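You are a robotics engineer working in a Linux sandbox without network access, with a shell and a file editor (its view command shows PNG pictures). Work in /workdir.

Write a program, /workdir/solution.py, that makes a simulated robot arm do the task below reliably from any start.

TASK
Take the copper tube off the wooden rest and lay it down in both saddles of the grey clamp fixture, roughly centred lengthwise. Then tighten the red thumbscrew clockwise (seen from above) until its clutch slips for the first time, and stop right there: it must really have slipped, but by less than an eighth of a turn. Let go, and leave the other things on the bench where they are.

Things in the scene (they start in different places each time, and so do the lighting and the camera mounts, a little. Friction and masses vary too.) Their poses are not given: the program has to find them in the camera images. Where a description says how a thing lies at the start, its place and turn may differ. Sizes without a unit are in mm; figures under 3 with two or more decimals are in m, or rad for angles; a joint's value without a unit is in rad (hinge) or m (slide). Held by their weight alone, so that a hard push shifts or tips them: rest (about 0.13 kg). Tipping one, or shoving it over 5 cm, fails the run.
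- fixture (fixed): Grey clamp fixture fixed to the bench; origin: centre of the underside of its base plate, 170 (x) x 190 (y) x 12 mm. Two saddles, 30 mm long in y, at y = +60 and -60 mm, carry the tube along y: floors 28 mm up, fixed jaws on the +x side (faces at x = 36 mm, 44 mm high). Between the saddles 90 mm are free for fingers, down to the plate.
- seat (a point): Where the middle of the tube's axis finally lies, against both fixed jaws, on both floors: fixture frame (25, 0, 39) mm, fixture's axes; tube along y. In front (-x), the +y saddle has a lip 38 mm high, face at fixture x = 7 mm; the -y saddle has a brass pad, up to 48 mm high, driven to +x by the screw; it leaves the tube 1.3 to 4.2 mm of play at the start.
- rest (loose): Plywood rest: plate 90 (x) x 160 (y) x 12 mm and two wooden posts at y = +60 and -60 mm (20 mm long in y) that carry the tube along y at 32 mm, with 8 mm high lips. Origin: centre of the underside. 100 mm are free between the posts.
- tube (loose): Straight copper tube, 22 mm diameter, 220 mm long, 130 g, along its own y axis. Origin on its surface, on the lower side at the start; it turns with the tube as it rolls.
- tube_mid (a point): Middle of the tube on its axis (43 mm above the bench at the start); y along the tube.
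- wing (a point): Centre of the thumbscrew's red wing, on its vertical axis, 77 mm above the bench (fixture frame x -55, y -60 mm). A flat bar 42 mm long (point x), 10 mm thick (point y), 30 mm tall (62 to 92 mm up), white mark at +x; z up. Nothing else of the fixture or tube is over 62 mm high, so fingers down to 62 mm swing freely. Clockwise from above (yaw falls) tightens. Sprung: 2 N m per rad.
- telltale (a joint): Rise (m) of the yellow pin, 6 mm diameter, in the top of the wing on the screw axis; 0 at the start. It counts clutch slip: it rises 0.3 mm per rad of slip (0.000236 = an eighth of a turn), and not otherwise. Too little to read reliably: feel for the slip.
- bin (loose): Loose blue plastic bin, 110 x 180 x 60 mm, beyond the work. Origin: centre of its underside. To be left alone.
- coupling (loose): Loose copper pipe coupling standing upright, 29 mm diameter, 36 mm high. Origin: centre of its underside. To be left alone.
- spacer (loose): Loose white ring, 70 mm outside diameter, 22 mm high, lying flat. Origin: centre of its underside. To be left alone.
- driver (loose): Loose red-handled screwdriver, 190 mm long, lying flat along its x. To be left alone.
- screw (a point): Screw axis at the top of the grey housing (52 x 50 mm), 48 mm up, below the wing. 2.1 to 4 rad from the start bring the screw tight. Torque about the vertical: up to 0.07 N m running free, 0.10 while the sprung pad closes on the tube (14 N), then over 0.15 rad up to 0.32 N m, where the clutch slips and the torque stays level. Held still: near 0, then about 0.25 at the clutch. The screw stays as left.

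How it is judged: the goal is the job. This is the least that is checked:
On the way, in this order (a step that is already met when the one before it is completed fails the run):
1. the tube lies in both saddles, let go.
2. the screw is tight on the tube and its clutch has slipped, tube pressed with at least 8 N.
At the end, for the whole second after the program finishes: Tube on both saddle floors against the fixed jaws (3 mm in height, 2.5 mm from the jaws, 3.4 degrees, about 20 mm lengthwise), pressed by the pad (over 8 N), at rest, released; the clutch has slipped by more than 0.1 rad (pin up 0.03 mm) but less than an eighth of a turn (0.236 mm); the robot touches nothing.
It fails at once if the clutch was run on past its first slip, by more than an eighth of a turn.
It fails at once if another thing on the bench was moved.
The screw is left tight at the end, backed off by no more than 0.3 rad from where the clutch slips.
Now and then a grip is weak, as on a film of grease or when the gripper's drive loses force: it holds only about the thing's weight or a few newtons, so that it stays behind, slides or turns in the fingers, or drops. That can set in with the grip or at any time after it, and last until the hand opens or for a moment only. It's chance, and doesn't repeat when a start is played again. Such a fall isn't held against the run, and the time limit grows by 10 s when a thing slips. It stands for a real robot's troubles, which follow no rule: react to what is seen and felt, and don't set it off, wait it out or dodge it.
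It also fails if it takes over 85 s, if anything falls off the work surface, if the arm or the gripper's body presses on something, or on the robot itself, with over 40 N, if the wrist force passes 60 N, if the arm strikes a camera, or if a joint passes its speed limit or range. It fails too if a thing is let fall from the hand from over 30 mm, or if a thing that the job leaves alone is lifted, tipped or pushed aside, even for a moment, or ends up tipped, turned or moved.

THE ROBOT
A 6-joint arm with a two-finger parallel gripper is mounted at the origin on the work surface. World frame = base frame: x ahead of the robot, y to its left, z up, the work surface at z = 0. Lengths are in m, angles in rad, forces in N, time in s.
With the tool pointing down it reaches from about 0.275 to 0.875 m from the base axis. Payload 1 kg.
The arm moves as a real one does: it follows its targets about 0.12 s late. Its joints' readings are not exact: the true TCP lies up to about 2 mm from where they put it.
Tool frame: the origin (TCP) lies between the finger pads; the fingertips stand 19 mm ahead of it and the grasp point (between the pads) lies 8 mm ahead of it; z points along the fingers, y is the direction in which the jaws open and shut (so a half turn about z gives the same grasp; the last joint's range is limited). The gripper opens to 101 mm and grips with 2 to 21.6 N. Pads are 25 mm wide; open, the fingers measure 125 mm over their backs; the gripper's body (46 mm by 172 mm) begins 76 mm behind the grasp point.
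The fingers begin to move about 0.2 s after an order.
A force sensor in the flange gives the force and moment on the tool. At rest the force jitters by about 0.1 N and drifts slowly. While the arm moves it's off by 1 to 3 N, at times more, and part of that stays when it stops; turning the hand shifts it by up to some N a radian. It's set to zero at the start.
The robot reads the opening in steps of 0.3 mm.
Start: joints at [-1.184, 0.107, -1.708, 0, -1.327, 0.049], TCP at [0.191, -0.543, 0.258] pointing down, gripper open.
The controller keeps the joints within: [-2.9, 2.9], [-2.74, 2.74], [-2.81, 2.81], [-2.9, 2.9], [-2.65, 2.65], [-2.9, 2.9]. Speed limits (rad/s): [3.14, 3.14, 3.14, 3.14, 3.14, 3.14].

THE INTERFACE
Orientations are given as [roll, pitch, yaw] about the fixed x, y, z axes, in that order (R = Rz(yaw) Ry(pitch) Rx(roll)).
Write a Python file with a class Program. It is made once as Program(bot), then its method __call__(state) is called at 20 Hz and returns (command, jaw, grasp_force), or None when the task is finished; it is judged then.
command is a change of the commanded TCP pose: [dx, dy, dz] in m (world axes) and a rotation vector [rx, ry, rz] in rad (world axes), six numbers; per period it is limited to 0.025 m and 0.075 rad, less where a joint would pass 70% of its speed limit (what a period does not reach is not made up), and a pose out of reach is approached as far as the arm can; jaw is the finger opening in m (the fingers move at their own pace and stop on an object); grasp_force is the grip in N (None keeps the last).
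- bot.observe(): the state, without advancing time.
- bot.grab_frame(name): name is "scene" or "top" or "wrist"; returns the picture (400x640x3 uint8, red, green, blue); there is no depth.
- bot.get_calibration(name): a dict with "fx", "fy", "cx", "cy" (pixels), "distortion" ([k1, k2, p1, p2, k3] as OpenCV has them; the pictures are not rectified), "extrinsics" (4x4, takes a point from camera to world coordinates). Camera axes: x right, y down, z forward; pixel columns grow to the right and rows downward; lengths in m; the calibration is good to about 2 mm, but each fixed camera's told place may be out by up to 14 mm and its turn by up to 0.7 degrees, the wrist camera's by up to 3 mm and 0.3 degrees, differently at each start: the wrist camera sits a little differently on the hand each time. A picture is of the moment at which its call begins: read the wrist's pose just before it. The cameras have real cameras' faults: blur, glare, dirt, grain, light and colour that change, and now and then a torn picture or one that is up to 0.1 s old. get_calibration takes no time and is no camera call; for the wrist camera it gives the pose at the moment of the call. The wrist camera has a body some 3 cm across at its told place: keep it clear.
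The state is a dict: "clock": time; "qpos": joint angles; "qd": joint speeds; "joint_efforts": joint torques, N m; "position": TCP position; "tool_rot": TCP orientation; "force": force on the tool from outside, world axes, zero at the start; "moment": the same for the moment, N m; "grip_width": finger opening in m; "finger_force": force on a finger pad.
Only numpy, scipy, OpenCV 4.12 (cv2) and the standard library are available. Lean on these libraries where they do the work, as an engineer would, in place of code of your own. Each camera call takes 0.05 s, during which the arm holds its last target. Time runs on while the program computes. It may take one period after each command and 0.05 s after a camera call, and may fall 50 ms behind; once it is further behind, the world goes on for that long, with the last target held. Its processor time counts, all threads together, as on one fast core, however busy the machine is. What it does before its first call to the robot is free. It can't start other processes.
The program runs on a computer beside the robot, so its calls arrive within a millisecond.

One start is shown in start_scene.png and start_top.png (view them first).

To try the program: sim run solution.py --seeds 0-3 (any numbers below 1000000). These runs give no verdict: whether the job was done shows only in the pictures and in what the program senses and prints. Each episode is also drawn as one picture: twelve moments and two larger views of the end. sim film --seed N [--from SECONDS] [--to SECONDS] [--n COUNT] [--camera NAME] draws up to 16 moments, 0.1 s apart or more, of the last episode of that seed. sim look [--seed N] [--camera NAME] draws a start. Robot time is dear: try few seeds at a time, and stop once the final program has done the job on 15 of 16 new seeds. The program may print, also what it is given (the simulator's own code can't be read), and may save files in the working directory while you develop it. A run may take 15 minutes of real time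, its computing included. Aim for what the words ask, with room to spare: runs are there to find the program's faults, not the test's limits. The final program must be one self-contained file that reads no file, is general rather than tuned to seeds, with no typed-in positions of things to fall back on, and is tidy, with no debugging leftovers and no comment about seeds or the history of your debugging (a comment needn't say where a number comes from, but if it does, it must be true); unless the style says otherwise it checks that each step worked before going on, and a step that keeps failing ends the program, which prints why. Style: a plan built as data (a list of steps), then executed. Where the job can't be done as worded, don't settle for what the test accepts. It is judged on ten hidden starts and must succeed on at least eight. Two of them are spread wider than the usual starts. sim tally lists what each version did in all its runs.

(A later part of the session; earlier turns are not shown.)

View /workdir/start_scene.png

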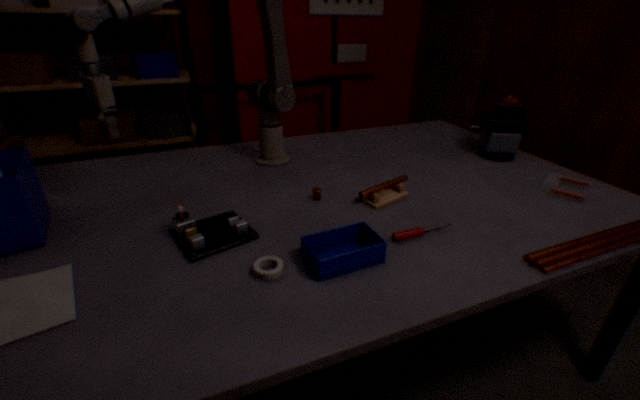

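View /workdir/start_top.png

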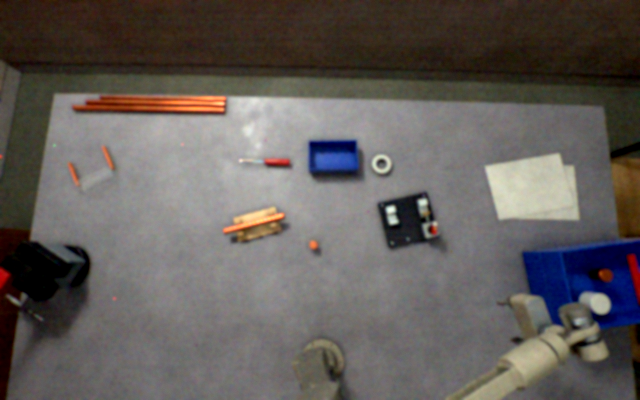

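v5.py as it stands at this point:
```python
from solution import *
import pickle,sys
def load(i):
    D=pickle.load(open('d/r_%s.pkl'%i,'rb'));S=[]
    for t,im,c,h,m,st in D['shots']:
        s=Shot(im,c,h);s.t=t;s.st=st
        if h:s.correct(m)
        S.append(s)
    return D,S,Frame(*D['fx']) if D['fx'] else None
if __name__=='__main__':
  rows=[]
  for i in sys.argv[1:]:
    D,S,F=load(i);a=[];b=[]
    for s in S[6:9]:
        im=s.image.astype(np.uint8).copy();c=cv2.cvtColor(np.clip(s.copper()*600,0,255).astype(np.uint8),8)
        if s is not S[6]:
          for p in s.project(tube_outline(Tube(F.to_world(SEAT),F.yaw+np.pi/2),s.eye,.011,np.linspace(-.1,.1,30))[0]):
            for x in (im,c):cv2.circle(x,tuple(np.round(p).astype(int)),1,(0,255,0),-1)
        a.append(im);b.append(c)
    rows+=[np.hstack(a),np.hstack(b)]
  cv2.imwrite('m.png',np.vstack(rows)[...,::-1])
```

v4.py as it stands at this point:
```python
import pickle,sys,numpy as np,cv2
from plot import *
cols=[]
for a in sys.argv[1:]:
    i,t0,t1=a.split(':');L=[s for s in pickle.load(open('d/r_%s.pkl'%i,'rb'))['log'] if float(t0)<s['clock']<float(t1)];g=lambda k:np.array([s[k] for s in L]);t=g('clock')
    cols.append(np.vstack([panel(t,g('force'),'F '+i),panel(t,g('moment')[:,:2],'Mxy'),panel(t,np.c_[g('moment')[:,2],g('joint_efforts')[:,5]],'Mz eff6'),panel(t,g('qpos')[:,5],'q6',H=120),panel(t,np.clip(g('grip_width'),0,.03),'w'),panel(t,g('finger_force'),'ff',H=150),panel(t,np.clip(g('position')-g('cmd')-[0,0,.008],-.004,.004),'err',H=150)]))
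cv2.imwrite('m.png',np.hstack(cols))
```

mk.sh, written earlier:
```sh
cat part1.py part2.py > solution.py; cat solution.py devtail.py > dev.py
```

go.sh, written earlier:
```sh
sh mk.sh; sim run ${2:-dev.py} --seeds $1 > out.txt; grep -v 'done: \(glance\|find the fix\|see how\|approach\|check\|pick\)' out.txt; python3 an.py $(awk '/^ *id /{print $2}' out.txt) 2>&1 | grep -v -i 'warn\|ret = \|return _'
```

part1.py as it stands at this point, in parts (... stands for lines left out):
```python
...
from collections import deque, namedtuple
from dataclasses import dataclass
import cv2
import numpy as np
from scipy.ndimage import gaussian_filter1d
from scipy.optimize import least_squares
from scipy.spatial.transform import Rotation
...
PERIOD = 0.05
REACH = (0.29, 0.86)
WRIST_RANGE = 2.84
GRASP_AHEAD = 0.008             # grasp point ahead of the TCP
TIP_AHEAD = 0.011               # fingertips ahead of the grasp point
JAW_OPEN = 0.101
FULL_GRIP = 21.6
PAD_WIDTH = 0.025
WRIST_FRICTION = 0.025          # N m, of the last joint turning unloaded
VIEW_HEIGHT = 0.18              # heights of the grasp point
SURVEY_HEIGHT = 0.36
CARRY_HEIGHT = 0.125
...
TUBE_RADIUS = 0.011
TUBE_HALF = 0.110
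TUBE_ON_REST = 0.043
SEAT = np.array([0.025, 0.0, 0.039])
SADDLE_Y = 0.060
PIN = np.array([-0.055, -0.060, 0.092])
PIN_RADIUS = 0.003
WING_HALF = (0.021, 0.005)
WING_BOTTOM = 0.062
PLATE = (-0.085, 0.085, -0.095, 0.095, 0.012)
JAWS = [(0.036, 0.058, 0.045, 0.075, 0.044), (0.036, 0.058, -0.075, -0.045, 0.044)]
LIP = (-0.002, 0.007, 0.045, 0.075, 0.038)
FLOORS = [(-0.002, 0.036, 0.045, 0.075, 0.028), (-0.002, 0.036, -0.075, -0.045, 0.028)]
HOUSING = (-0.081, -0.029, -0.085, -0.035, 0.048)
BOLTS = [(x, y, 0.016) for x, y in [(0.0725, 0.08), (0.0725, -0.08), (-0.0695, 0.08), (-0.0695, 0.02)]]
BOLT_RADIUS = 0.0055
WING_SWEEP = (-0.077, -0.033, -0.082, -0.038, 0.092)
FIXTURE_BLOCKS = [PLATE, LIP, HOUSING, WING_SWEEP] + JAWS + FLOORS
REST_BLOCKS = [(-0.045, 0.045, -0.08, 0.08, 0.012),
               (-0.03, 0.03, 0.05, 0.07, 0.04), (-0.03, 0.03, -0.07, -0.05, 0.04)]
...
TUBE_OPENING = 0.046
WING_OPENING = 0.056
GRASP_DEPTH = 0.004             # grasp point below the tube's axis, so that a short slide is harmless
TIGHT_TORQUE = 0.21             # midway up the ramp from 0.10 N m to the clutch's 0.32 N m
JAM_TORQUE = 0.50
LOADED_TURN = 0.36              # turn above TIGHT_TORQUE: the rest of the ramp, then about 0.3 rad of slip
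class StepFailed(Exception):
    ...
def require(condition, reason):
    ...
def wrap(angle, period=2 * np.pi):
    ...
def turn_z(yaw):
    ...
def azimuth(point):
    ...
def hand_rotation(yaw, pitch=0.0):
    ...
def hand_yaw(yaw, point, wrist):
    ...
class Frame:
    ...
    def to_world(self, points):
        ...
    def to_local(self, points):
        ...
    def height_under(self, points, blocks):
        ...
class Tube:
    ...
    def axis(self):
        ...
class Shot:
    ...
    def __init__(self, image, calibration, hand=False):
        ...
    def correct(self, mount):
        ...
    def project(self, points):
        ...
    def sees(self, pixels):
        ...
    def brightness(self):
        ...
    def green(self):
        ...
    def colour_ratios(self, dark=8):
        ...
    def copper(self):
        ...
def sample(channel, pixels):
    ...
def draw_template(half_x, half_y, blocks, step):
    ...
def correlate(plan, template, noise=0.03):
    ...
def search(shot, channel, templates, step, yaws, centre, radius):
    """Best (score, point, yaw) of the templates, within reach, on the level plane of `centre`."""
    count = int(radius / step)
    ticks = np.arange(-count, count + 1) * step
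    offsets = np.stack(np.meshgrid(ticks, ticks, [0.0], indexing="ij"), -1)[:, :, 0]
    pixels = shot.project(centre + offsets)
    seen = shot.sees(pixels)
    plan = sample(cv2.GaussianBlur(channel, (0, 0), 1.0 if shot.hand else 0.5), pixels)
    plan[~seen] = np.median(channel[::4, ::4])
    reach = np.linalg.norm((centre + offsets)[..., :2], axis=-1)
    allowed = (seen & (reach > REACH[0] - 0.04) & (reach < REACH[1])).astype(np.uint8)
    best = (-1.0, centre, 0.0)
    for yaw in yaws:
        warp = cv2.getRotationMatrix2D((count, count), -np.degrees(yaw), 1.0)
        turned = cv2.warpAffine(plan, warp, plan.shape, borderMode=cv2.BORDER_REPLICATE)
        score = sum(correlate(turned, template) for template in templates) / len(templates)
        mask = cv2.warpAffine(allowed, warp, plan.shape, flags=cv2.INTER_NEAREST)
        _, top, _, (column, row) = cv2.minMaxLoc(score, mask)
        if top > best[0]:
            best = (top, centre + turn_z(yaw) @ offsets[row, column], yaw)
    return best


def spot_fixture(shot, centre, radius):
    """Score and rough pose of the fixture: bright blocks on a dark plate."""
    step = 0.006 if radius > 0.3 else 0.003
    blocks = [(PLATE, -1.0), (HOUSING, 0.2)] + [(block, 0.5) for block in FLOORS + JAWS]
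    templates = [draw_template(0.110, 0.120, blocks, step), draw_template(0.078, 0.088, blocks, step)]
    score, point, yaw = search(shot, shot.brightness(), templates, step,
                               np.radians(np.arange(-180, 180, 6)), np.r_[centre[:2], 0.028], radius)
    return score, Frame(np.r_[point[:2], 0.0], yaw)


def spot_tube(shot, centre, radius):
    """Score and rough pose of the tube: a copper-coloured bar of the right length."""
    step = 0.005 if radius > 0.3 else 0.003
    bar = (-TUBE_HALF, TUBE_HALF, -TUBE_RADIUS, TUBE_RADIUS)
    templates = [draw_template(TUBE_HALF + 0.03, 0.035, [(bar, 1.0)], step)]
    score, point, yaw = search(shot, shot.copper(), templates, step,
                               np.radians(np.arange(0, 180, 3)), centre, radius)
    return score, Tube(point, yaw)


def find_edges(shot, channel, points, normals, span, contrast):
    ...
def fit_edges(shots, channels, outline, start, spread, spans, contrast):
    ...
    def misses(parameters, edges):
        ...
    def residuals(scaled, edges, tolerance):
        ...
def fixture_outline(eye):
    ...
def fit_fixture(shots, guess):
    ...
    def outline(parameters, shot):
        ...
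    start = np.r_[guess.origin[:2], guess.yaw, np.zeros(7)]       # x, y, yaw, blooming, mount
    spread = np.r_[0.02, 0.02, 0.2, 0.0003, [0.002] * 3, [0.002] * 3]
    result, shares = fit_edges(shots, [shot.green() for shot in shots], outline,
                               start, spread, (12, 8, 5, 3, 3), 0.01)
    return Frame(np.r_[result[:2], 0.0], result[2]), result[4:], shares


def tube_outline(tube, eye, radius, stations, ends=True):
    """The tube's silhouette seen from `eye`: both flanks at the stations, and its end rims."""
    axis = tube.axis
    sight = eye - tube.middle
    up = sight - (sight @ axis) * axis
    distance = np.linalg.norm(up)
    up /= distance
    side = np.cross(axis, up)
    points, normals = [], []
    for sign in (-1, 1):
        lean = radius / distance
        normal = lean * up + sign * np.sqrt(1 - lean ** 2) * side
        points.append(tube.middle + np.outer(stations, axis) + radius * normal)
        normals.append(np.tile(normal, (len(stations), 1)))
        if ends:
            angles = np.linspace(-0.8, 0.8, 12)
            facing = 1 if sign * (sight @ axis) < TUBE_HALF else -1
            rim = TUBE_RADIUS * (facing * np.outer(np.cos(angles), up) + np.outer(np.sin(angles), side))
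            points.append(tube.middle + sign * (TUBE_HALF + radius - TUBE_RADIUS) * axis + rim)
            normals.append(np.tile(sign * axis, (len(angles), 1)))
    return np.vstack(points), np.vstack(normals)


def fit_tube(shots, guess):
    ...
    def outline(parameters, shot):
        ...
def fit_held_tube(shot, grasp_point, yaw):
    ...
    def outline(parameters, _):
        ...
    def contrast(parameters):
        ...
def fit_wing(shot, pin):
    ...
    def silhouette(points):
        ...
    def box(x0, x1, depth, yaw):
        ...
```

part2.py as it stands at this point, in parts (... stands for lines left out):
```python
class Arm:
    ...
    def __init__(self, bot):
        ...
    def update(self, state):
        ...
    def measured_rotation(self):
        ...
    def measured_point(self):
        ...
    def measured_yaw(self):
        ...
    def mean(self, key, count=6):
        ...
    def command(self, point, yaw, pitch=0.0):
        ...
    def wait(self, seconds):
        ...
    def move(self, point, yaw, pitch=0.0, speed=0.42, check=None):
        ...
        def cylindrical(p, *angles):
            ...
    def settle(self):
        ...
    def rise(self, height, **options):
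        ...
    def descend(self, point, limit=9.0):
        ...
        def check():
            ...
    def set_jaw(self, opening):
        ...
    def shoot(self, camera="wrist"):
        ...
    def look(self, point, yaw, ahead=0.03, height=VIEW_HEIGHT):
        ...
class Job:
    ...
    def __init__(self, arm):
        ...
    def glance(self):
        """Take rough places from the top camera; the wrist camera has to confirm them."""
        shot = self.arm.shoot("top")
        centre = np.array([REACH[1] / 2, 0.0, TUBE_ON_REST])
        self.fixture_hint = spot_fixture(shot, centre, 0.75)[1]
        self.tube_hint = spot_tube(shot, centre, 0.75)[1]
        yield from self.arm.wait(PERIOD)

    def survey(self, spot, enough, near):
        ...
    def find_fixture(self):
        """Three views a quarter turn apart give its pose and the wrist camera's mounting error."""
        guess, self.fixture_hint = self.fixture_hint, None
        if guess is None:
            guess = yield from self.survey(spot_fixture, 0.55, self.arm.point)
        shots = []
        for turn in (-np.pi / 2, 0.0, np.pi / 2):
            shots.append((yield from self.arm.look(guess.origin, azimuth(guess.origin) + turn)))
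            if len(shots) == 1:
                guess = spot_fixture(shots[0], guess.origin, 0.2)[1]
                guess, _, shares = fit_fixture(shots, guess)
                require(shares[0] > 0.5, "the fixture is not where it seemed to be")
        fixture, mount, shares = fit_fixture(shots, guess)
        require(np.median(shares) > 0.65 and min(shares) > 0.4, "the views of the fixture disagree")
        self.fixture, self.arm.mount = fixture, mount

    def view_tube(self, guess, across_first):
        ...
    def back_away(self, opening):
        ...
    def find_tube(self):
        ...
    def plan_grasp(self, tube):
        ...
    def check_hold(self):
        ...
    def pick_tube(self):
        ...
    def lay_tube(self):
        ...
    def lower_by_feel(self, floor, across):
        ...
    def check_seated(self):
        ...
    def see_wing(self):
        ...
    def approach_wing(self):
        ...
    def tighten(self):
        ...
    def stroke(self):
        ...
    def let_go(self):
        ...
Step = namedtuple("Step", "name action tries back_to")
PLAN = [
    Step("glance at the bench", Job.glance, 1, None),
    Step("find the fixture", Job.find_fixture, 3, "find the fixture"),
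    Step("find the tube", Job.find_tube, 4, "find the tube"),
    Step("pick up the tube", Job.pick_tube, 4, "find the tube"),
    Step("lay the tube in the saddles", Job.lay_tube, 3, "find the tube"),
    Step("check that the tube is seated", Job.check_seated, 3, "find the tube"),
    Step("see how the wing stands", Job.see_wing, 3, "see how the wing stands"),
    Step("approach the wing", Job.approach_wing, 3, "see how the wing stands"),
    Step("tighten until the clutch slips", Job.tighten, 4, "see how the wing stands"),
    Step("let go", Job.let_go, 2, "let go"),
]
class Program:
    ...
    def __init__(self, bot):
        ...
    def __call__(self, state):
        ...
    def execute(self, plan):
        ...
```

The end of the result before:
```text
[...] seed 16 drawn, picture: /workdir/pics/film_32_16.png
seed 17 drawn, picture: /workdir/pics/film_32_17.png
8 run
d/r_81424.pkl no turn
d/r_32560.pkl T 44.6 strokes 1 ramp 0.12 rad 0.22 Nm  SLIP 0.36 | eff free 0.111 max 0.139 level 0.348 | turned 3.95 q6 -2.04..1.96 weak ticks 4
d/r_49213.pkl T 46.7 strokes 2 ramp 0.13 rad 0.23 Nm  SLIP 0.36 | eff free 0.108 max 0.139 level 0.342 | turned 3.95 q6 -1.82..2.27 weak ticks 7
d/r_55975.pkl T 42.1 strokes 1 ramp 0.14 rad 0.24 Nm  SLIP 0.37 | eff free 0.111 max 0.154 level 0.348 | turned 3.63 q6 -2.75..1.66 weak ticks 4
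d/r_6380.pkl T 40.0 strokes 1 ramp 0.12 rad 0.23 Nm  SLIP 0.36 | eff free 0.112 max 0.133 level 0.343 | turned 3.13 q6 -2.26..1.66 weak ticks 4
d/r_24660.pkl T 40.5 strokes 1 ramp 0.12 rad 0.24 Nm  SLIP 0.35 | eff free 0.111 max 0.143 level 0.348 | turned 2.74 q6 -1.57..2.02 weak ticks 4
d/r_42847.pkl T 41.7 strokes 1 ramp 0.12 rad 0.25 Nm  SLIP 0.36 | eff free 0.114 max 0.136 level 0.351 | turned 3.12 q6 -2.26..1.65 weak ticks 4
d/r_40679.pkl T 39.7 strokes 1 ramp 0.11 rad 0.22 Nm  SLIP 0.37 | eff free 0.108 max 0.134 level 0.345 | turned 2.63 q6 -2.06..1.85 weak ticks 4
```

```bash
cd /workdir; cat > t5.py <<'E'
from v5 import *
D,S,F=load(sys.argv[1]);o=[]
for s in S[:6]:
    im=s.image.astype(np.uint8).copy()
    if s.hand:
        p=s.st['position'];sc,g=spot_fixture(s,p,.2 if p[2]<.25 else .45);f,m,sh=fit_fixture([s],g);print(sc,g,f,m,sh)
        for q in s.project(f.to_world(fixture_outline(f.to_local(s.eye))[0])): cv2.circle(im,tuple(np.round(q).astype(int)),1,(0,255,0),-1)
    o.append(im)
cv2.imwrite('m.png',np.vstack([np.hstack(o[:3]),np.hstack(o[3:])])[...,::-1])
E
python3 t5.py 81424
```

View /workdir/m.png

```text
0.5562512874603271 Frame(origin=array([0.56714085, 0.07917228, 0.        ]), yaw=np.float64(2.9321531433504737)) Frame(origin=array([0.56808491, 0.08202159, 0.        ]), yaw=np.float64(2.9545013255159183)) [ 1.42673056e-05  1.68831481e-04 -7.19224404e-04 -1.29869066e-04
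  4.34988225e-05  1.46005668e-05] [np.float64(0.3142857142857143)]
0.6534180641174316 Frame(origin=array([0.50803974, 0.09186687, 0.        ]), yaw=np.float64(-0.20943951023931956)) Frame(origin=array([0.507832  , 0.09049207, 0.        ]), yaw=np.float64(-0.1929456069236696)) [-1.29068987e-05  2.36653631e-04 -8.85988916e-04  2.78190647e-04
  5.36653464e-04  1.49006022e-04] [np.float64(1.0)]
0.5408245325088501 Frame(origin=array([0.56828902, 0.08009041, 0.        ]), yaw=np.float64(2.9321531433504737)) Frame(origin=array([0.5680218 , 0.08201698, 0.        ]), yaw=np.float64(2.956049001374865)) [ 7.16373655e-07  1.75234428e-04 -7.16258073e-04 -2.64510612e-04
  1.24639853e-04  3.71265703e-05] [np.float64(0.2571428571428571)]
0.6712071895599365 Frame(origin=array([0.5081708 , 0.08956062, 0.        ]), yaw=np.float64(-0.20943951023931956)) Frame(origin=array([0.50794482, 0.09059665, 0.        ]), yaw=np.float64(-0.19210843904523087)) [ 1.06245448e-05  2.10473107e-04 -7.70218343e-04  2.17220179e-04
  3.43358898e-04  9.47279796e-05] [np.float64(1.0)]
0.538419246673584 Frame(origin=array([0.56620468, 0.08155124, 0.        ]), yaw=np.float64(2.9321531433504737)) Frame(origin=array([0.56812111, 0.08203159, 0.        ]), yaw=np.float64(2.9524564062635013)) [ 1.97559869e-05  6.09636942e-05 -2.28842958e-04 -1.12711653e-04
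  1.44327986e-04  4.10378014e-05] [np.float64(0.3047619047619048)]
```

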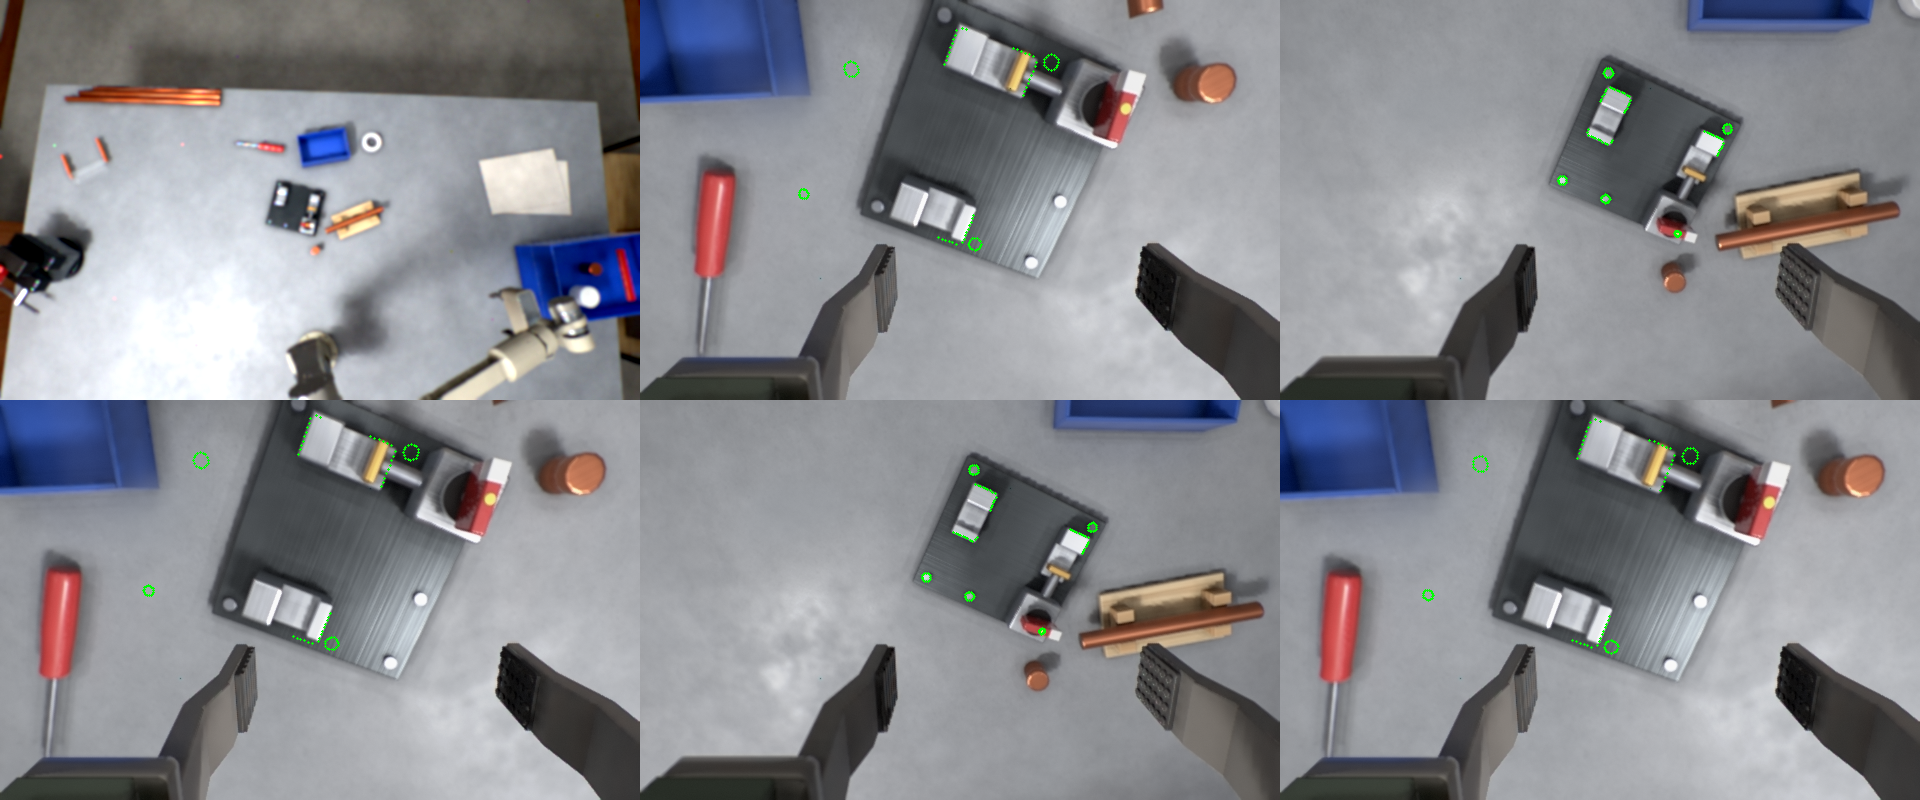

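```bash
cd /workdir; python3 - <<'E'
s=open('part1.py').read()
def rep(a,b):
    global s
    assert a in s,a
    s=s.replace(a,b)
rep('''"""Best (score, point, yaw) of the templates, within reach, on the level plane of `centre`."""''','''"""Each yaw's best (score, point, yaw), best first: within reach, on the level plane of `centre`."""''')
rep("    best = (-1.0, centre, 0.0)\n","    matches = []\n")
rep('''        if top > best[0]:
            best = (top, centre + turn_z(yaw) @ offsets[row, column], yaw)
    return best
''','''        matches.append((top, centre + turn_z(yaw) @ offsets[row, column], yaw))
    return sorted(matches, key=lambda match: -match[0])
''')
i=s.index("def spot_fixture");j=s.index("def spot_tube")
s=s[:i]+'''def spot_fixture(shot, centre, radius):
    """Rough poses of the fixture (bright blocks on a dark plate) at distinct yaws, the likeliest first."""
    step = 0.006 if radius > 0.3 else 0.003
    blocks = [(PLATE, -1.0), (HOUSING, 0.2)] + [(block, 0.5) for block in FLOORS + JAWS]
    templates = [draw_template(0.110, 0.120, blocks, step), draw_template(0.078, 0.088, blocks, step)]
    poses = []
    for _, point, yaw in search(shot, shot.brightness(), templates, step,
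                                np.radians(np.arange(-180, 180, 6)), np.r_[centre[:2], 0.028], radius):
        if all(abs(wrap(yaw - pose.yaw)) > 0.6 for pose in poses):
            poses.append(Frame(np.r_[point[:2], 0.0], yaw))
    return poses[:4]


'''+s[j:]
rep("np.radians(np.arange(0, 180, 3)), centre, radius)","np.radians(np.arange(0, 180, 3)), centre, radius)[0]")
rep("def tube_outline(",'''def recognise_fixture(shot, centre, radius, guesses=()):
    """Of the guesses and the poses spotted in a wrist picture, the one whose edges agree best."""
    fits = [fit_fixture([shot], pose) for pose in [*guesses, *spot_fixture(shot, centre, radius)]]
    fixture, _, shares = max(fits, key=lambda fit: fit[2][0])
    return shares[0], fixture


def tube_outline(''')
open('part1.py','w').write(s)
s=open('part2.py').read()
rep("spot_fixture(shot, centre, 0.75)[1]","spot_fixture(shot, centre, 0.75)[0]")
rep("self.survey(spot_fixture, 0.55,","self.survey(recognise_fixture, 0.75,")
rep("azimuth(guess.origin) + turn)))","azimuth(guess.origin) + turn, 0.015)))")
rep('''                guess = spot_fixture(shots[0], guess.origin, 0.2)[1]
                guess, _, shares = fit_fixture(shots, guess)
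                require(shares[0] > 0.5,''','''                share, guess = recognise_fixture(shots[0], guess.origin, 0.2, [guess])
                require(share > 0.5,''')
rep('''        self.fixture, self.arm.mount =''','''        print("fixture", fixture, mount, np.array(shares))
        self.fixture, self.arm.mount =''')
open('part2.py','w').write(s)
E
cat > inj.py <<'E'

_Q=Program
class Program(_Q):
    """dev only: imitates grip faults"""
    def __init__(s,bot):
        super().__init__(bot);s.mode=MODES[s.id%len(MODES)] if isinstance(MODES,list) else MODES[s.id];s.on=False;s.done=False;s.n=0;print('MODE',s.mode)
    def __call__(s,st):
        c=super().__call__(st)
        if c is None or s.done: return c
        cmd,jaw,f=c;j=s.job;m=s.mode;p=st['position']
        held=jaw==0 and j.wing_yaw is None and abs(st['grip_width']-.022)<.002 and st['finger_force']>10
        if not s.on:
            if held:
                d=np.linalg.norm(p[:2]-j.fixture.to_world(SEAT)[:2]);d0=np.linalg.norm(p[:2]-j.tube.middle[:2])
                s.on={'lift':p[2]>.06,'mid':d0>.35*d,'near':d<.13,'over':d<.004,'low':d<.004 and p[2]<.08}.get(m,False)
            if jaw==0 and j.wing_yaw is not None:
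                s.on={'wing':j.wing_start-j.wing_yaw>1,'clutch':j.loaded_turn>.08,'blip':j.loaded_turn>.02}.get(m,False)
            if s.on: print('INJECT',st['clock'])
        if s.on:
            s.n+=1
            if jaw>0 or (m=='blip' and s.n>6) or (j.wing_yaw is None and s.n>6): s.done=True
            elif j.wing_yaw is None: return cmd,.027,f
            else: return cmd,jaw,2.
        return c
E
sed -i 's/^cat part1.*/&; (cat dev.py; cat modes.py inj.py) > devi.py/' mk.sh
echo "MODES={81424:'mid',32560:'clutch',49213:'near',55975:'over',6380:'lift',24660:'blip',42847:'wing',40679:'low'}" > modes.py; sh go.sh 10-17 devi.py | cut -c1-170
```

```text
seed 10: ran (52.53 s, 1.53 s of it while the program computed)
  peaks (forces smoothed over 0.04 s; joint_speed as a share of its limit): {'wrist_N': 26.75, 'joint_speed': 0.64}
  printed:
    id 81424
    MODE mid
    fixture Frame(origin=array([0.5094, 0.0887, 0.    ]), yaw=np.float64(-0.19102603345636807)) [ 0.0027 -0.0011 -0.0015  0.0004  0.0015  0.0002] [0.8824 0.9535 0.9561]
    tube Tube(middle=array([ 0.4691, -0.1246,  0.0424]), yaw=np.float64(1.9995572108558683), pitch=np.float64(0.0064848695916710185))
     13.2 s  done: find the tube
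    INJECT 17.7583
     18.1 s  failed: lay the tube in the saddles: the tube is not in the fingers
    tube Tube(middle=array([0.4899, 0.0447, 0.0528]), yaw=np.float64(0.7425623576640604), pitch=np.float64(0.26465425708290374))
     24.3 s  done: find the tube
    held 0.007869383850612633 -0.08858538464143745 1.0
    touch [0.0255 0.0156 0.0268] 0.031130616149387367 [ 0.2454 -0.9216  5.4067]
     34.6 s  done: lay the tube in the saddles
    seated [ 0.0004 -0.0016  0.0016] [[ 0.0001 -0.0616  0.0006]
     [ 0.0007  0.0584  0.0025]]
    wing 0.8228826988857435 4.6774823953448035 None
     49.5 s  done: tighten until the clutch slips
     51.2 s  done: let go
seed 11: ran (54.74 s, 1.34 s of it while the program computed)
  peaks (forces smoothed over 0.04 s; joint_speed as a share of its limit): {'wrist_N': 6.09, 'joint_speed': 0.49}
  printed:
    id 32560
    MODE clutch
    fixture Frame(origin=array([0.5955, 0.1766, 0.    ]), yaw=np.float64(-0.26595153014827944)) [-0.     -0.002  -0.001   0.0005 -0.0024 -0.0006] [0.972  1.     0.9292]
    tube Tube(middle=array([ 0.4929, -0.2235,  0.0422]), yaw=np.float64(0.933094995253164), pitch=np.float64(0.016364093056751104))
     14.7 s  done: find the tube
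    held 0.0012817191465054902 -0.02216236819686343 1.0
    touch [0.0252 0.0008 0.0343] 0.03771828085349451 [-1.6167 -0.6082  5.9567]
     25.7 s  done: lay the tube in the saddles
    seated [ 0.0002 -0.0007  0.0018] [[ 0.0001 -0.0607  0.0005]
     [ 0.0004  0.0593  0.003 ]]
    wing 0.771507391973968 5.480333851262195 None
    INJECT 42.2917
     42.4 s  failed: tighten until the clutch slips: the wing is prying the fingers open
    wing 0.776886628935145 1.9896753472735358 1.9130968202934608
     51.7 s  done: tighten until the clutch slips
     53.4 s  done: let go
seed 12: ran (59.15 s, 1.45 s of it while the program computed)
  peaks (forces smoothed over 0.04 s; joint_speed as a share of its limit): {'wrist_N': 4.92, 'joint_speed': 0.49}
  printed:
    id 49213
    MODE near
    fixture Frame(origin=array([ 0.6238, -0.3032,  0.    ]), yaw=np.float64(-0.17695024753688715)) [ 0.0008  0.0001  0.0022 -0.0008  0.0017  0.0004] [0.993 1.    1.   ]
    tube Tube(middle=array([0.5465, 0.2781, 0.0434]), yaw=np.float64(1.1927987511253018), pitch=np.float64(0.007287339357855173))
     13.3 s  done: find the tube
    INJECT 19.175
     19.5 s  failed: lay the tube in the saddles: the tube is not in the fingers
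    tube Tube(middle=array([ 0.6487, -0.2817,  0.039 ]), yaw=np.float64(1.4135409525838474), pitch=np.float64(0.009469946082453606))
     26.2 s  done: find the tube
    held 0.0029476018557625548 -0.0025108039998226334 1.0
    touch [ 0.0259 -0.0001  0.0351] 0.03605239814423744 [-1.2327  0.7657  5.5018]
     35.8 s  done: lay the tube in the saddles
    seated [ 0.0005 -0.001   0.0007] [[ 0.0006 -0.061   0.0006]
     [ 0.0004  0.059   0.0008]]
    wing 0.7703157672196878 5.585053606381854 None
     56.1 s  done: tighten until the clutch slips
     57.9 s  done: let go
seed 13: ran (52.86 s, 1.51 s of it while the program computed)
  peaks (forces smoothed over 0.04 s; joint_speed as a share of its limit): {'wrist_N': 4.56, 'joint_speed': 0.47}
  printed:
    id 55975
    MODE over
    fixture Frame(origin=array([ 0.5065, -0.273 ,  0.    ]), yaw=np.float64(-0.12598844256154904)) [-0.0008 -0.0004  0.0018 -0.0016 -0.0009  0.0001] [1. 1. 1.]
    tube Tube(middle=array([0.5703, 0.2652, 0.0427]), yaw=np.float64(1.402733411822947), pitch=np.float64(0.006908021759325637))
     12.8 s  done: find the tube
    INJECT 18.9
    held -0.02895256757266511 0.724596254014144 0.4166666666666667
     19.5 s  failed: lay the tube in the saddles: the tube is not in the fingers
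    tube Tube(middle=array([ 0.5305, -0.2751,  0.0397]), yaw=np.float64(1.4471228428133585), pitch=np.float64(-0.0056044047243317095))
     23.8 s  done: find the tube
    held 0.0008266484642500285 -0.0024078067999993708 1.0
    touch [ 0.026  -0.0007  0.036 ] 0.038173351535749966 [-0.4066  0.4593  5.321 ]
     33.3 s  done: lay the tube in the saddles
    seated [ 0.0007 -0.0007  0.0006] [[ 0.0006 -0.0607  0.0004]
     [ 0.0008  0.0593  0.0008]]
    wing 0.8321290537119976 5.305800926062762 None
     49.9 s  done: tighten until the clutch slips
     51.6 s  done: let go
seed 14: ran (50.46 s, 1.46 s of it while the program computed)
  peaks (forces smoothed over 0.04 s; joint_speed as a share of its limit): {'wrist_N': 4.85, 'joint_speed': 0.47}
  printed:
    id 6380
    MODE lift
    fixture Frame(origin=array([ 0.6034, -0.0921,  0.    ]), yaw=np.float64(0.2337818495913148)) [ 0.0003 -0.0014  0.0003 -0.0006  0.0006  0.0001] [0.965  1.     0.9535]
    tube Tube(middle=array([0.6589, 0.2512, 0.0431]), yaw=np.float64(2.1320408169295257), pitch=np.float64(0.009068583113981682))
     12.8 s  done: find the tube
    INJECT 16.3833
     16.7 s  failed: pick up the tube: the tube is not in the fingers
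    tube Tube(middle=array([0.6583, 0.252 , 0.0442]), yaw=np.float64(2.1337659209674356), pitch=np.float64(0.007684258542162367))
     21.8 s  done: find the tube
    held 0.0009582756511165996 0.0019366079948231634 1.0
    touch [ 0.0258 -0.0005  0.0362] 0.0380417243488834 [-1.0247  0.3237  5.2375]
     32.4 s  done: lay the tube in the saddles
    seated [-0.     -0.001   0.0009] [[-0.     -0.061  -0.    ]
     [ 0.      0.059   0.0019]]
    wing 0.8366756353923286 5.1661745859032155 None
     47.5 s  done: tighten until the clutch slips
     49.2 s  done: let go
seed 15: ran (50.68 s, 1.23 s of it while the program computed)
  peaks (forces smoothed over 0.04 s; joint_speed as a share of its limit): {'wrist_N': 6.59, 'joint_speed': 0.49}
  printed:
    id 24660
    MODE blip
    fixture Frame(origin=array([0.4852, 0.1813, 0.    ]), yaw=np.float64(-0.25539450246559814)) [ 0.0037 -0.0004  0.0019  0.0013  0.0006 -0.    ] [1.     0.9767 0.8293]
    tube Tube(middle=array([ 0.478 , -0.1721,  0.0431]), yaw=np.float64(1.1891470285128476), pitch=np.float64(0.005766838017781186))
     14.6 s  done: find the tube
    held 0.0018259602877770133 -0.005491959102644578 1.0
    touch [0.0249 0.0007 0.0351] 0.03717403971222299 [-1.9347 -0.5426  6.0963]
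     25.1 s  done: lay the tube in the saddles
    seated [ 0.0002 -0.0002  0.0017] [[ 0.     -0.0602  0.0008]
     [ 0.0004  0.0598  0.0025]]
    wing 0.8283265557259873 4.293509959906051 None
    INJECT 38.075
     38.2 s  failed: tighten until the clutch slips: the wing is prying the fingers open
    wing 0.78209117283198 2.0245819323134224 1.98348529363457
     47.7 s  done: tighten until the clutch slips
     49.4 s  done: let go
seed 16: ran (48.28 s, 1.23 s of it while the program computed)
  peaks (forces smoothed over 0.04 s; joint_speed as a share of its limit): {'wrist_N': 5.12, 'joint_speed': 0.46}
  printed:
    id 42847
    MODE wing
    fixture Frame(origin=array([ 0.6108, -0.3145,  0.    ]), yaw=np.float64(-0.07596022465151221)) [ 0.0012 -0.0021  0.0013 -0.0003 -0.0007 -0.    ] [0.9254 1.     0.9922
    tube Tube(middle=array([0.4365, 0.2353, 0.0434]), yaw=np.float64(2.1102492014440033), pitch=np.float64(0.010341551824633696))
     13.3 s  done: find the tube
    held 0.0008436832693824034 -0.014815273566802525 0.9166666666666666
    touch [ 0.0261 -0.0005  0.0359] 0.0381563167306176 [-0.4974  0.4744  5.4309]
     25.1 s  done: lay the tube in the saddles
    seated [ 0.0008 -0.0011  0.001 ] [[ 0.0008 -0.0611  0.0006]
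     [ 0.0008  0.0589  0.0014]]
    wing 0.8366127933111495 4.886921905584122 None
    INJECT 35.875
     38.2 s  failed: tighten until the clutch slips: the wing is prying the fingers open
    wing 0.7947578839742987 2.548180707911721 2.745140992950211
     45.3 s  done: tighten until the clutch slips
     47.0 s  done: let go
seed 17: ran (39.2 s, 1.25 s of it while the program computed)
  peaks (forces smoothed over 0.04 s; joint_speed as a share of its limit): {'wrist_N': 10.3, 'joint_speed': 0.47}
  printed:
    id 40679
    MODE low
    fixture Frame(origin=array([0.4949, 0.2078, 0.    ]), yaw=np.float64(-0.06520680447553281)) [ 0.0009  0.001   0.003  -0.     -0.0002 -0.    ] [0.9558 0.9922 0.9292]
    tube Tube(middle=array([ 0.4716, -0.095 ,  0.0411]), yaw=np.float64(1.9027407570412087), pitch=np.float64(0.010319654191966642))
     13.9 s  done: find the tube
    held 0.0037748539045086753 0.010030978266061821 1.0
    INJECT 20.5417
    touch [0.025  0.0011 0.0602] 0.03522514609549132 [-1.8737 -0.1884  5.9759]
     22.7 s  done: lay the tube in the saddles
    seated [-0.0009  0.0039 -0.0003] [[-0.0002 -0.0561 -0.001 ]
     [-0.0016  0.0639  0.0003]]
    wing 0.8250081662142912 4.328416544945937 None
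     36.2 s  done: tighten until the clutch slips
     37.9 s  done: let go
seed 10 drawn, picture: /workdir/pics/film_40_10.png
seed 11 drawn, picture: /workdir/pics/film_40_11.png
seed 12 drawn, picture: /workdir/pics/film_40_12.png
seed 13 drawn, picture: /workdir/pics/film_40_13.png
seed 14 drawn, picture: /workdir/pics/film_40_14.png
seed 15 drawn, picture: /workdir/pics/film_40_15.png
seed 16 drawn, picture: /workdir/pics/film_40_16.png
seed 17 drawn, picture: /workdir/pics/film_40_17.png
8 run
  print(f,'T %.1f strokes %d ramp %.2f rad %.2f Nm  SLIP %.2f | eff free %.3f max %.3f level %.3f | turned %.2f q6 %.2f..%.2f weak ticks %d'%(t[-1],len(seg),o[4]-o[3],o[2
d/r_81424.pkl T 51.2 strokes 1 ramp 0.12 rad 0.23 Nm  SLIP 0.36 | eff free 0.112 max 0.138 level 0.349 | turned 3.07 q6 -2.22..1.74 weak ticks 14
d/r_32560.pkl T 53.4 strokes 2 ramp 8.00 rad 15.95 Nm  SLIP 0.32 | eff free nan max 0.000 level 0.347 | turned 3.95 q6 -2.04..1.78 weak ticks 8
d/r_49213.pkl T 57.9 strokes 2 ramp 0.13 rad 0.22 Nm  SLIP 0.35 | eff free 0.110 max 0.150 level 0.348 | turned 3.95 q6 -1.82..2.27 weak ticks 17
d/r_55975.pkl T 51.6 strokes 1 ramp 0.14 rad 0.23 Nm  SLIP 0.36 | eff free 0.112 max 0.137 level 0.349 | turned 3.63 q6 -2.75..1.64 weak ticks 8
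d/r_6380.pkl T 49.2 strokes 1 ramp 0.12 rad 0.23 Nm  SLIP 0.37 | eff free 0.113 max 0.136 level 0.347 | turned 3.13 q6 -2.26..1.63 weak ticks 6
d/r_24660.pkl T 49.4 strokes 3 ramp 9.71 rad 20.40 Nm  SLIP 0.35 | eff free nan max 0.000 level 0.349 | turned 2.74 q6 -1.64..1.83 weak ticks 9
d/r_42847.pkl T 47.0 strokes 2 ramp 0.10 rad 0.18 Nm  SLIP 0.36 | eff free 0.070 max 0.144 level 0.345 | turned 3.15 q6 -2.29..1.63 weak ticks 53
d/r_40679.pkl T 37.9 strokes 1 ramp 0.10 rad 0.22 Nm  SLIP 0.35 | eff free 0.105 max 0.127 level 0.351 | turned 2.57 q6 -2.06..1.83 weak ticks 16
```

```bash
cd /workdir; sim film --seed 10 --from 17.5 --to 30 --n 16; python3 v4.py 81424:16:36 32560:41:53
```

View /workdir/m.png

View /workdir/pics/film_40_10.png

```text
picture: /workdir/pics/part_0_10.png
```

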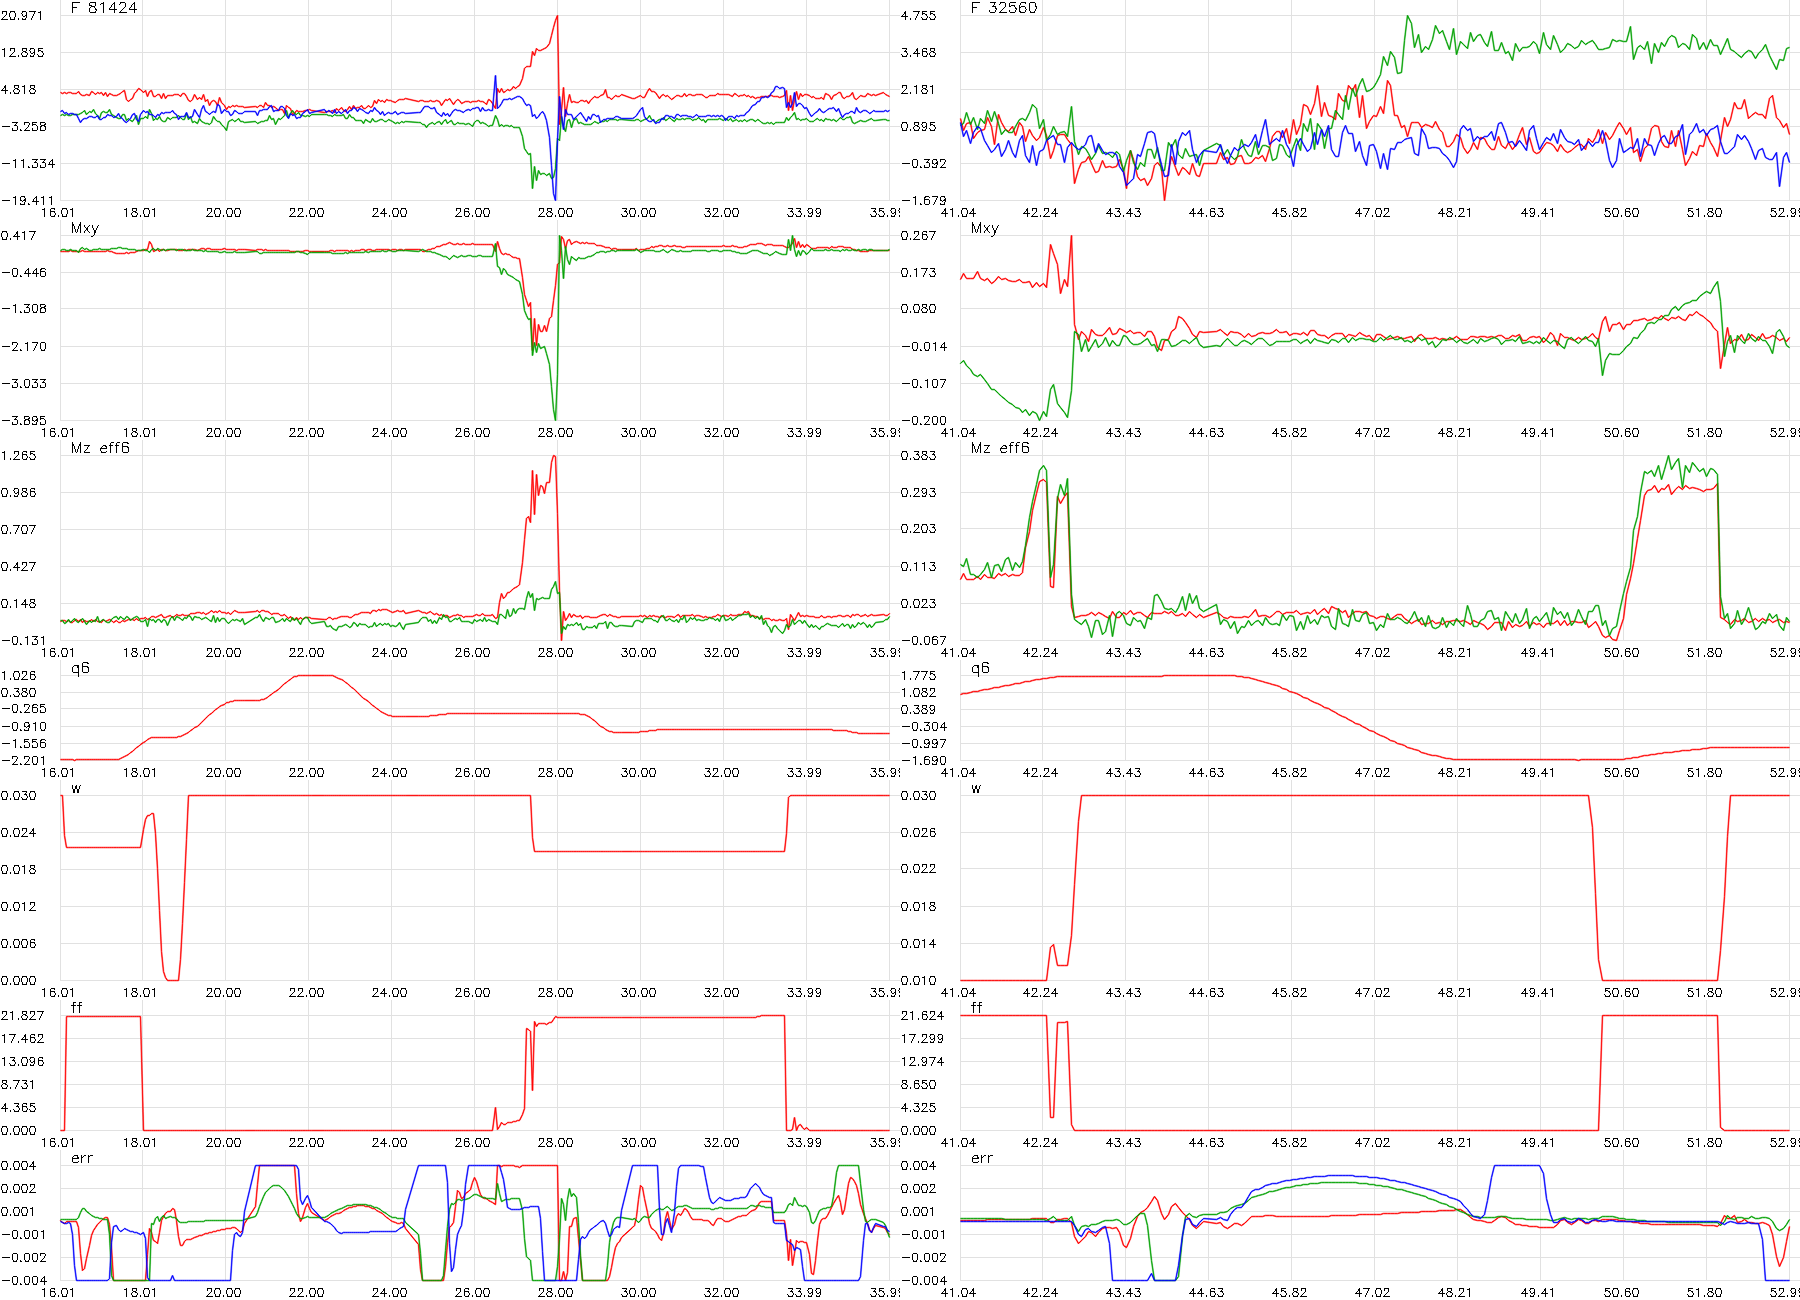

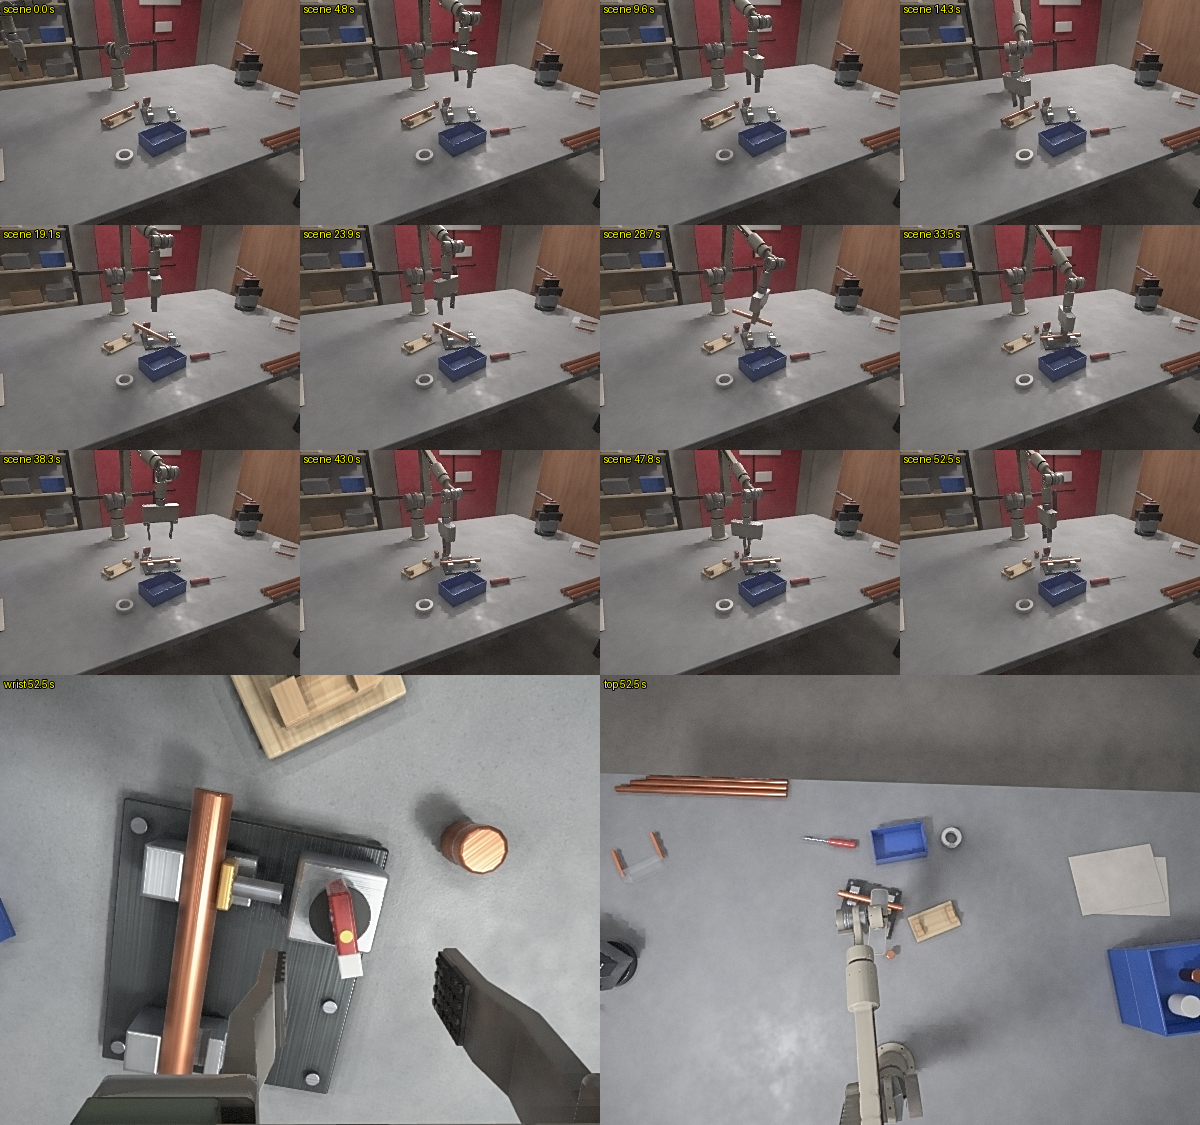

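```bash
cd /workdir; cat > t6.py <<'E'
from v5 import *
D,S,F=load('81424');o=[]
T=Tube(np.array([0.4899,0.0447,0.0528]),.74256,.26465)
for s in S[6:9]:
    im=s.image.astype(np.uint8).copy()
    for q in s.project(tube_outline(T,s.eye,.011,np.linspace(-.1,.1,30))[0]): cv2.circle(im,tuple(np.round(q).astype(int)),1,(0,255,0),-1)
    o.append(im)
cv2.imwrite('m.png',np.hstack(o)[...,::-1])
for l in D['log']:
    if 26.3<l['clock']<27.5: print(round(l['clock'],2),F.to_local(l['cmd']).round(4),F.to_local(l['position']).round(4),l['grip_width'],l['force'].round(1))
E
python3 t6.py
```

View /workdir/m.png

```text
26.33 [-0.0022 -0.0352  0.0546] [-0.0009 -0.0333  0.0725] 0.045966 [ 2.5 -3.3  0.4]
26.38 [-0.0022 -0.0352  0.0519] [-0.001  -0.0333  0.0691] 0.045966 [ 2.3 -3.2  0.2]
26.43 [-0.0022 -0.0352  0.0495] [-0.0011 -0.0333  0.0659] 0.045966 [ 1.7 -3.   0.2]
26.48 [-0.0022 -0.0352  0.0476] [-0.0012 -0.0334  0.0642] 0.045966 [ 0.6 -1.1  7.8]
26.53 [-0.0022 -0.0352  0.0461] [ 0.0022 -0.0316  0.0628] 0.045966 [ 4.9 -1.8  0.7]
26.58 [-0.0022 -0.0352  0.0452] [ 0.0018 -0.0324  0.0593] 0.045966 [ 4.  -3.3  0.9]
26.63 [-0.0022 -0.0352  0.0449] [ 0.0014 -0.033   0.0563] 0.045966 [ 4.9 -3.   1.7]
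26.68 [-0.0022 -0.0352  0.0449] [ 0.0016 -0.0329  0.0558] 0.045966 [ 4.1 -3.4  2.6]
26.73 [-0.0022 -0.0352  0.0449] [ 0.0016 -0.0329  0.055 ] 0.045966 [ 4.3 -3.1  2.6]
26.78 [-0.0022 -0.0352  0.0449] [ 0.0015 -0.0329  0.0539] 0.045966 [ 4.6 -3.1  2.5]
26.83 [-0.0022 -0.0352  0.0449] [ 0.0015 -0.0329  0.0538] 0.045966 [ 4.5 -3.3  2.9]
26.88 [-0.0022 -0.0352  0.0449] [ 0.0014 -0.0328  0.0538] 0.045966 [ 4.8 -3.2  2.6]
26.93 [-0.0022 -0.0352  0.0449] [ 0.0014 -0.0328  0.0538] 0.045966 [ 5.3 -3.6  2.8]
26.98 [-0.0022 -0.0352  0.0449] [ 0.0014 -0.0328  0.0538] 0.045966 [ 4.9 -3.6  3. ]
27.03 [-0.0022 -0.0352  0.0449] [ 0.0013 -0.0328  0.0538] 0.045966 [ 5.4 -3.5  3.2]
27.08 [-0.0022 -0.0352  0.0449] [ 0.0013 -0.0328  0.0538] 0.045966 [ 5.6 -3.6  3.1]
27.13 [-0.0022 -0.0352  0.0449] [ 0.0021 -0.0336  0.0538] 0.043032 [ 7.1 -5.6  2.8]
27.18 [-0.0022 -0.0352  0.0449] [ 0.0039 -0.0352  0.0539] 0.037164 [ 9.2 -8.2  1.9]
27.23 [-0.0022 -0.0352  0.0449] [ 0.005  -0.0363  0.0539] 0.033252000000000004 [ 9.8 -8.9  1.2]
27.28 [-0.0022 -0.0352  0.0449] [ 0.005  -0.0364  0.0539] 0.032600000000000004 [ 9.8 -9.4  1.3]
27.33 [-0.0022 -0.0352  0.0449] [ 0.0053 -0.0365  0.0539] 0.031948000000000004 [ 9.8 -9.2  1.2]
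27.38 [-0.0022 -0.0352  0.0449] [ 0.0079 -0.0388  0.054 ] 0.023146 [ 13.  -17.   -1.2]
27.43 [-0.0022 -0.0352  0.0449] [ 0.0094 -0.0394  0.054 ] 0.020864 [ 12.2 -12.2  -0.8]
27.48 [-0.0022 -0.0352  0.0449] [ 0.0089 -0.0392  0.054 ] 0.020864 [ 13.7 -15.2  -1.6]
```

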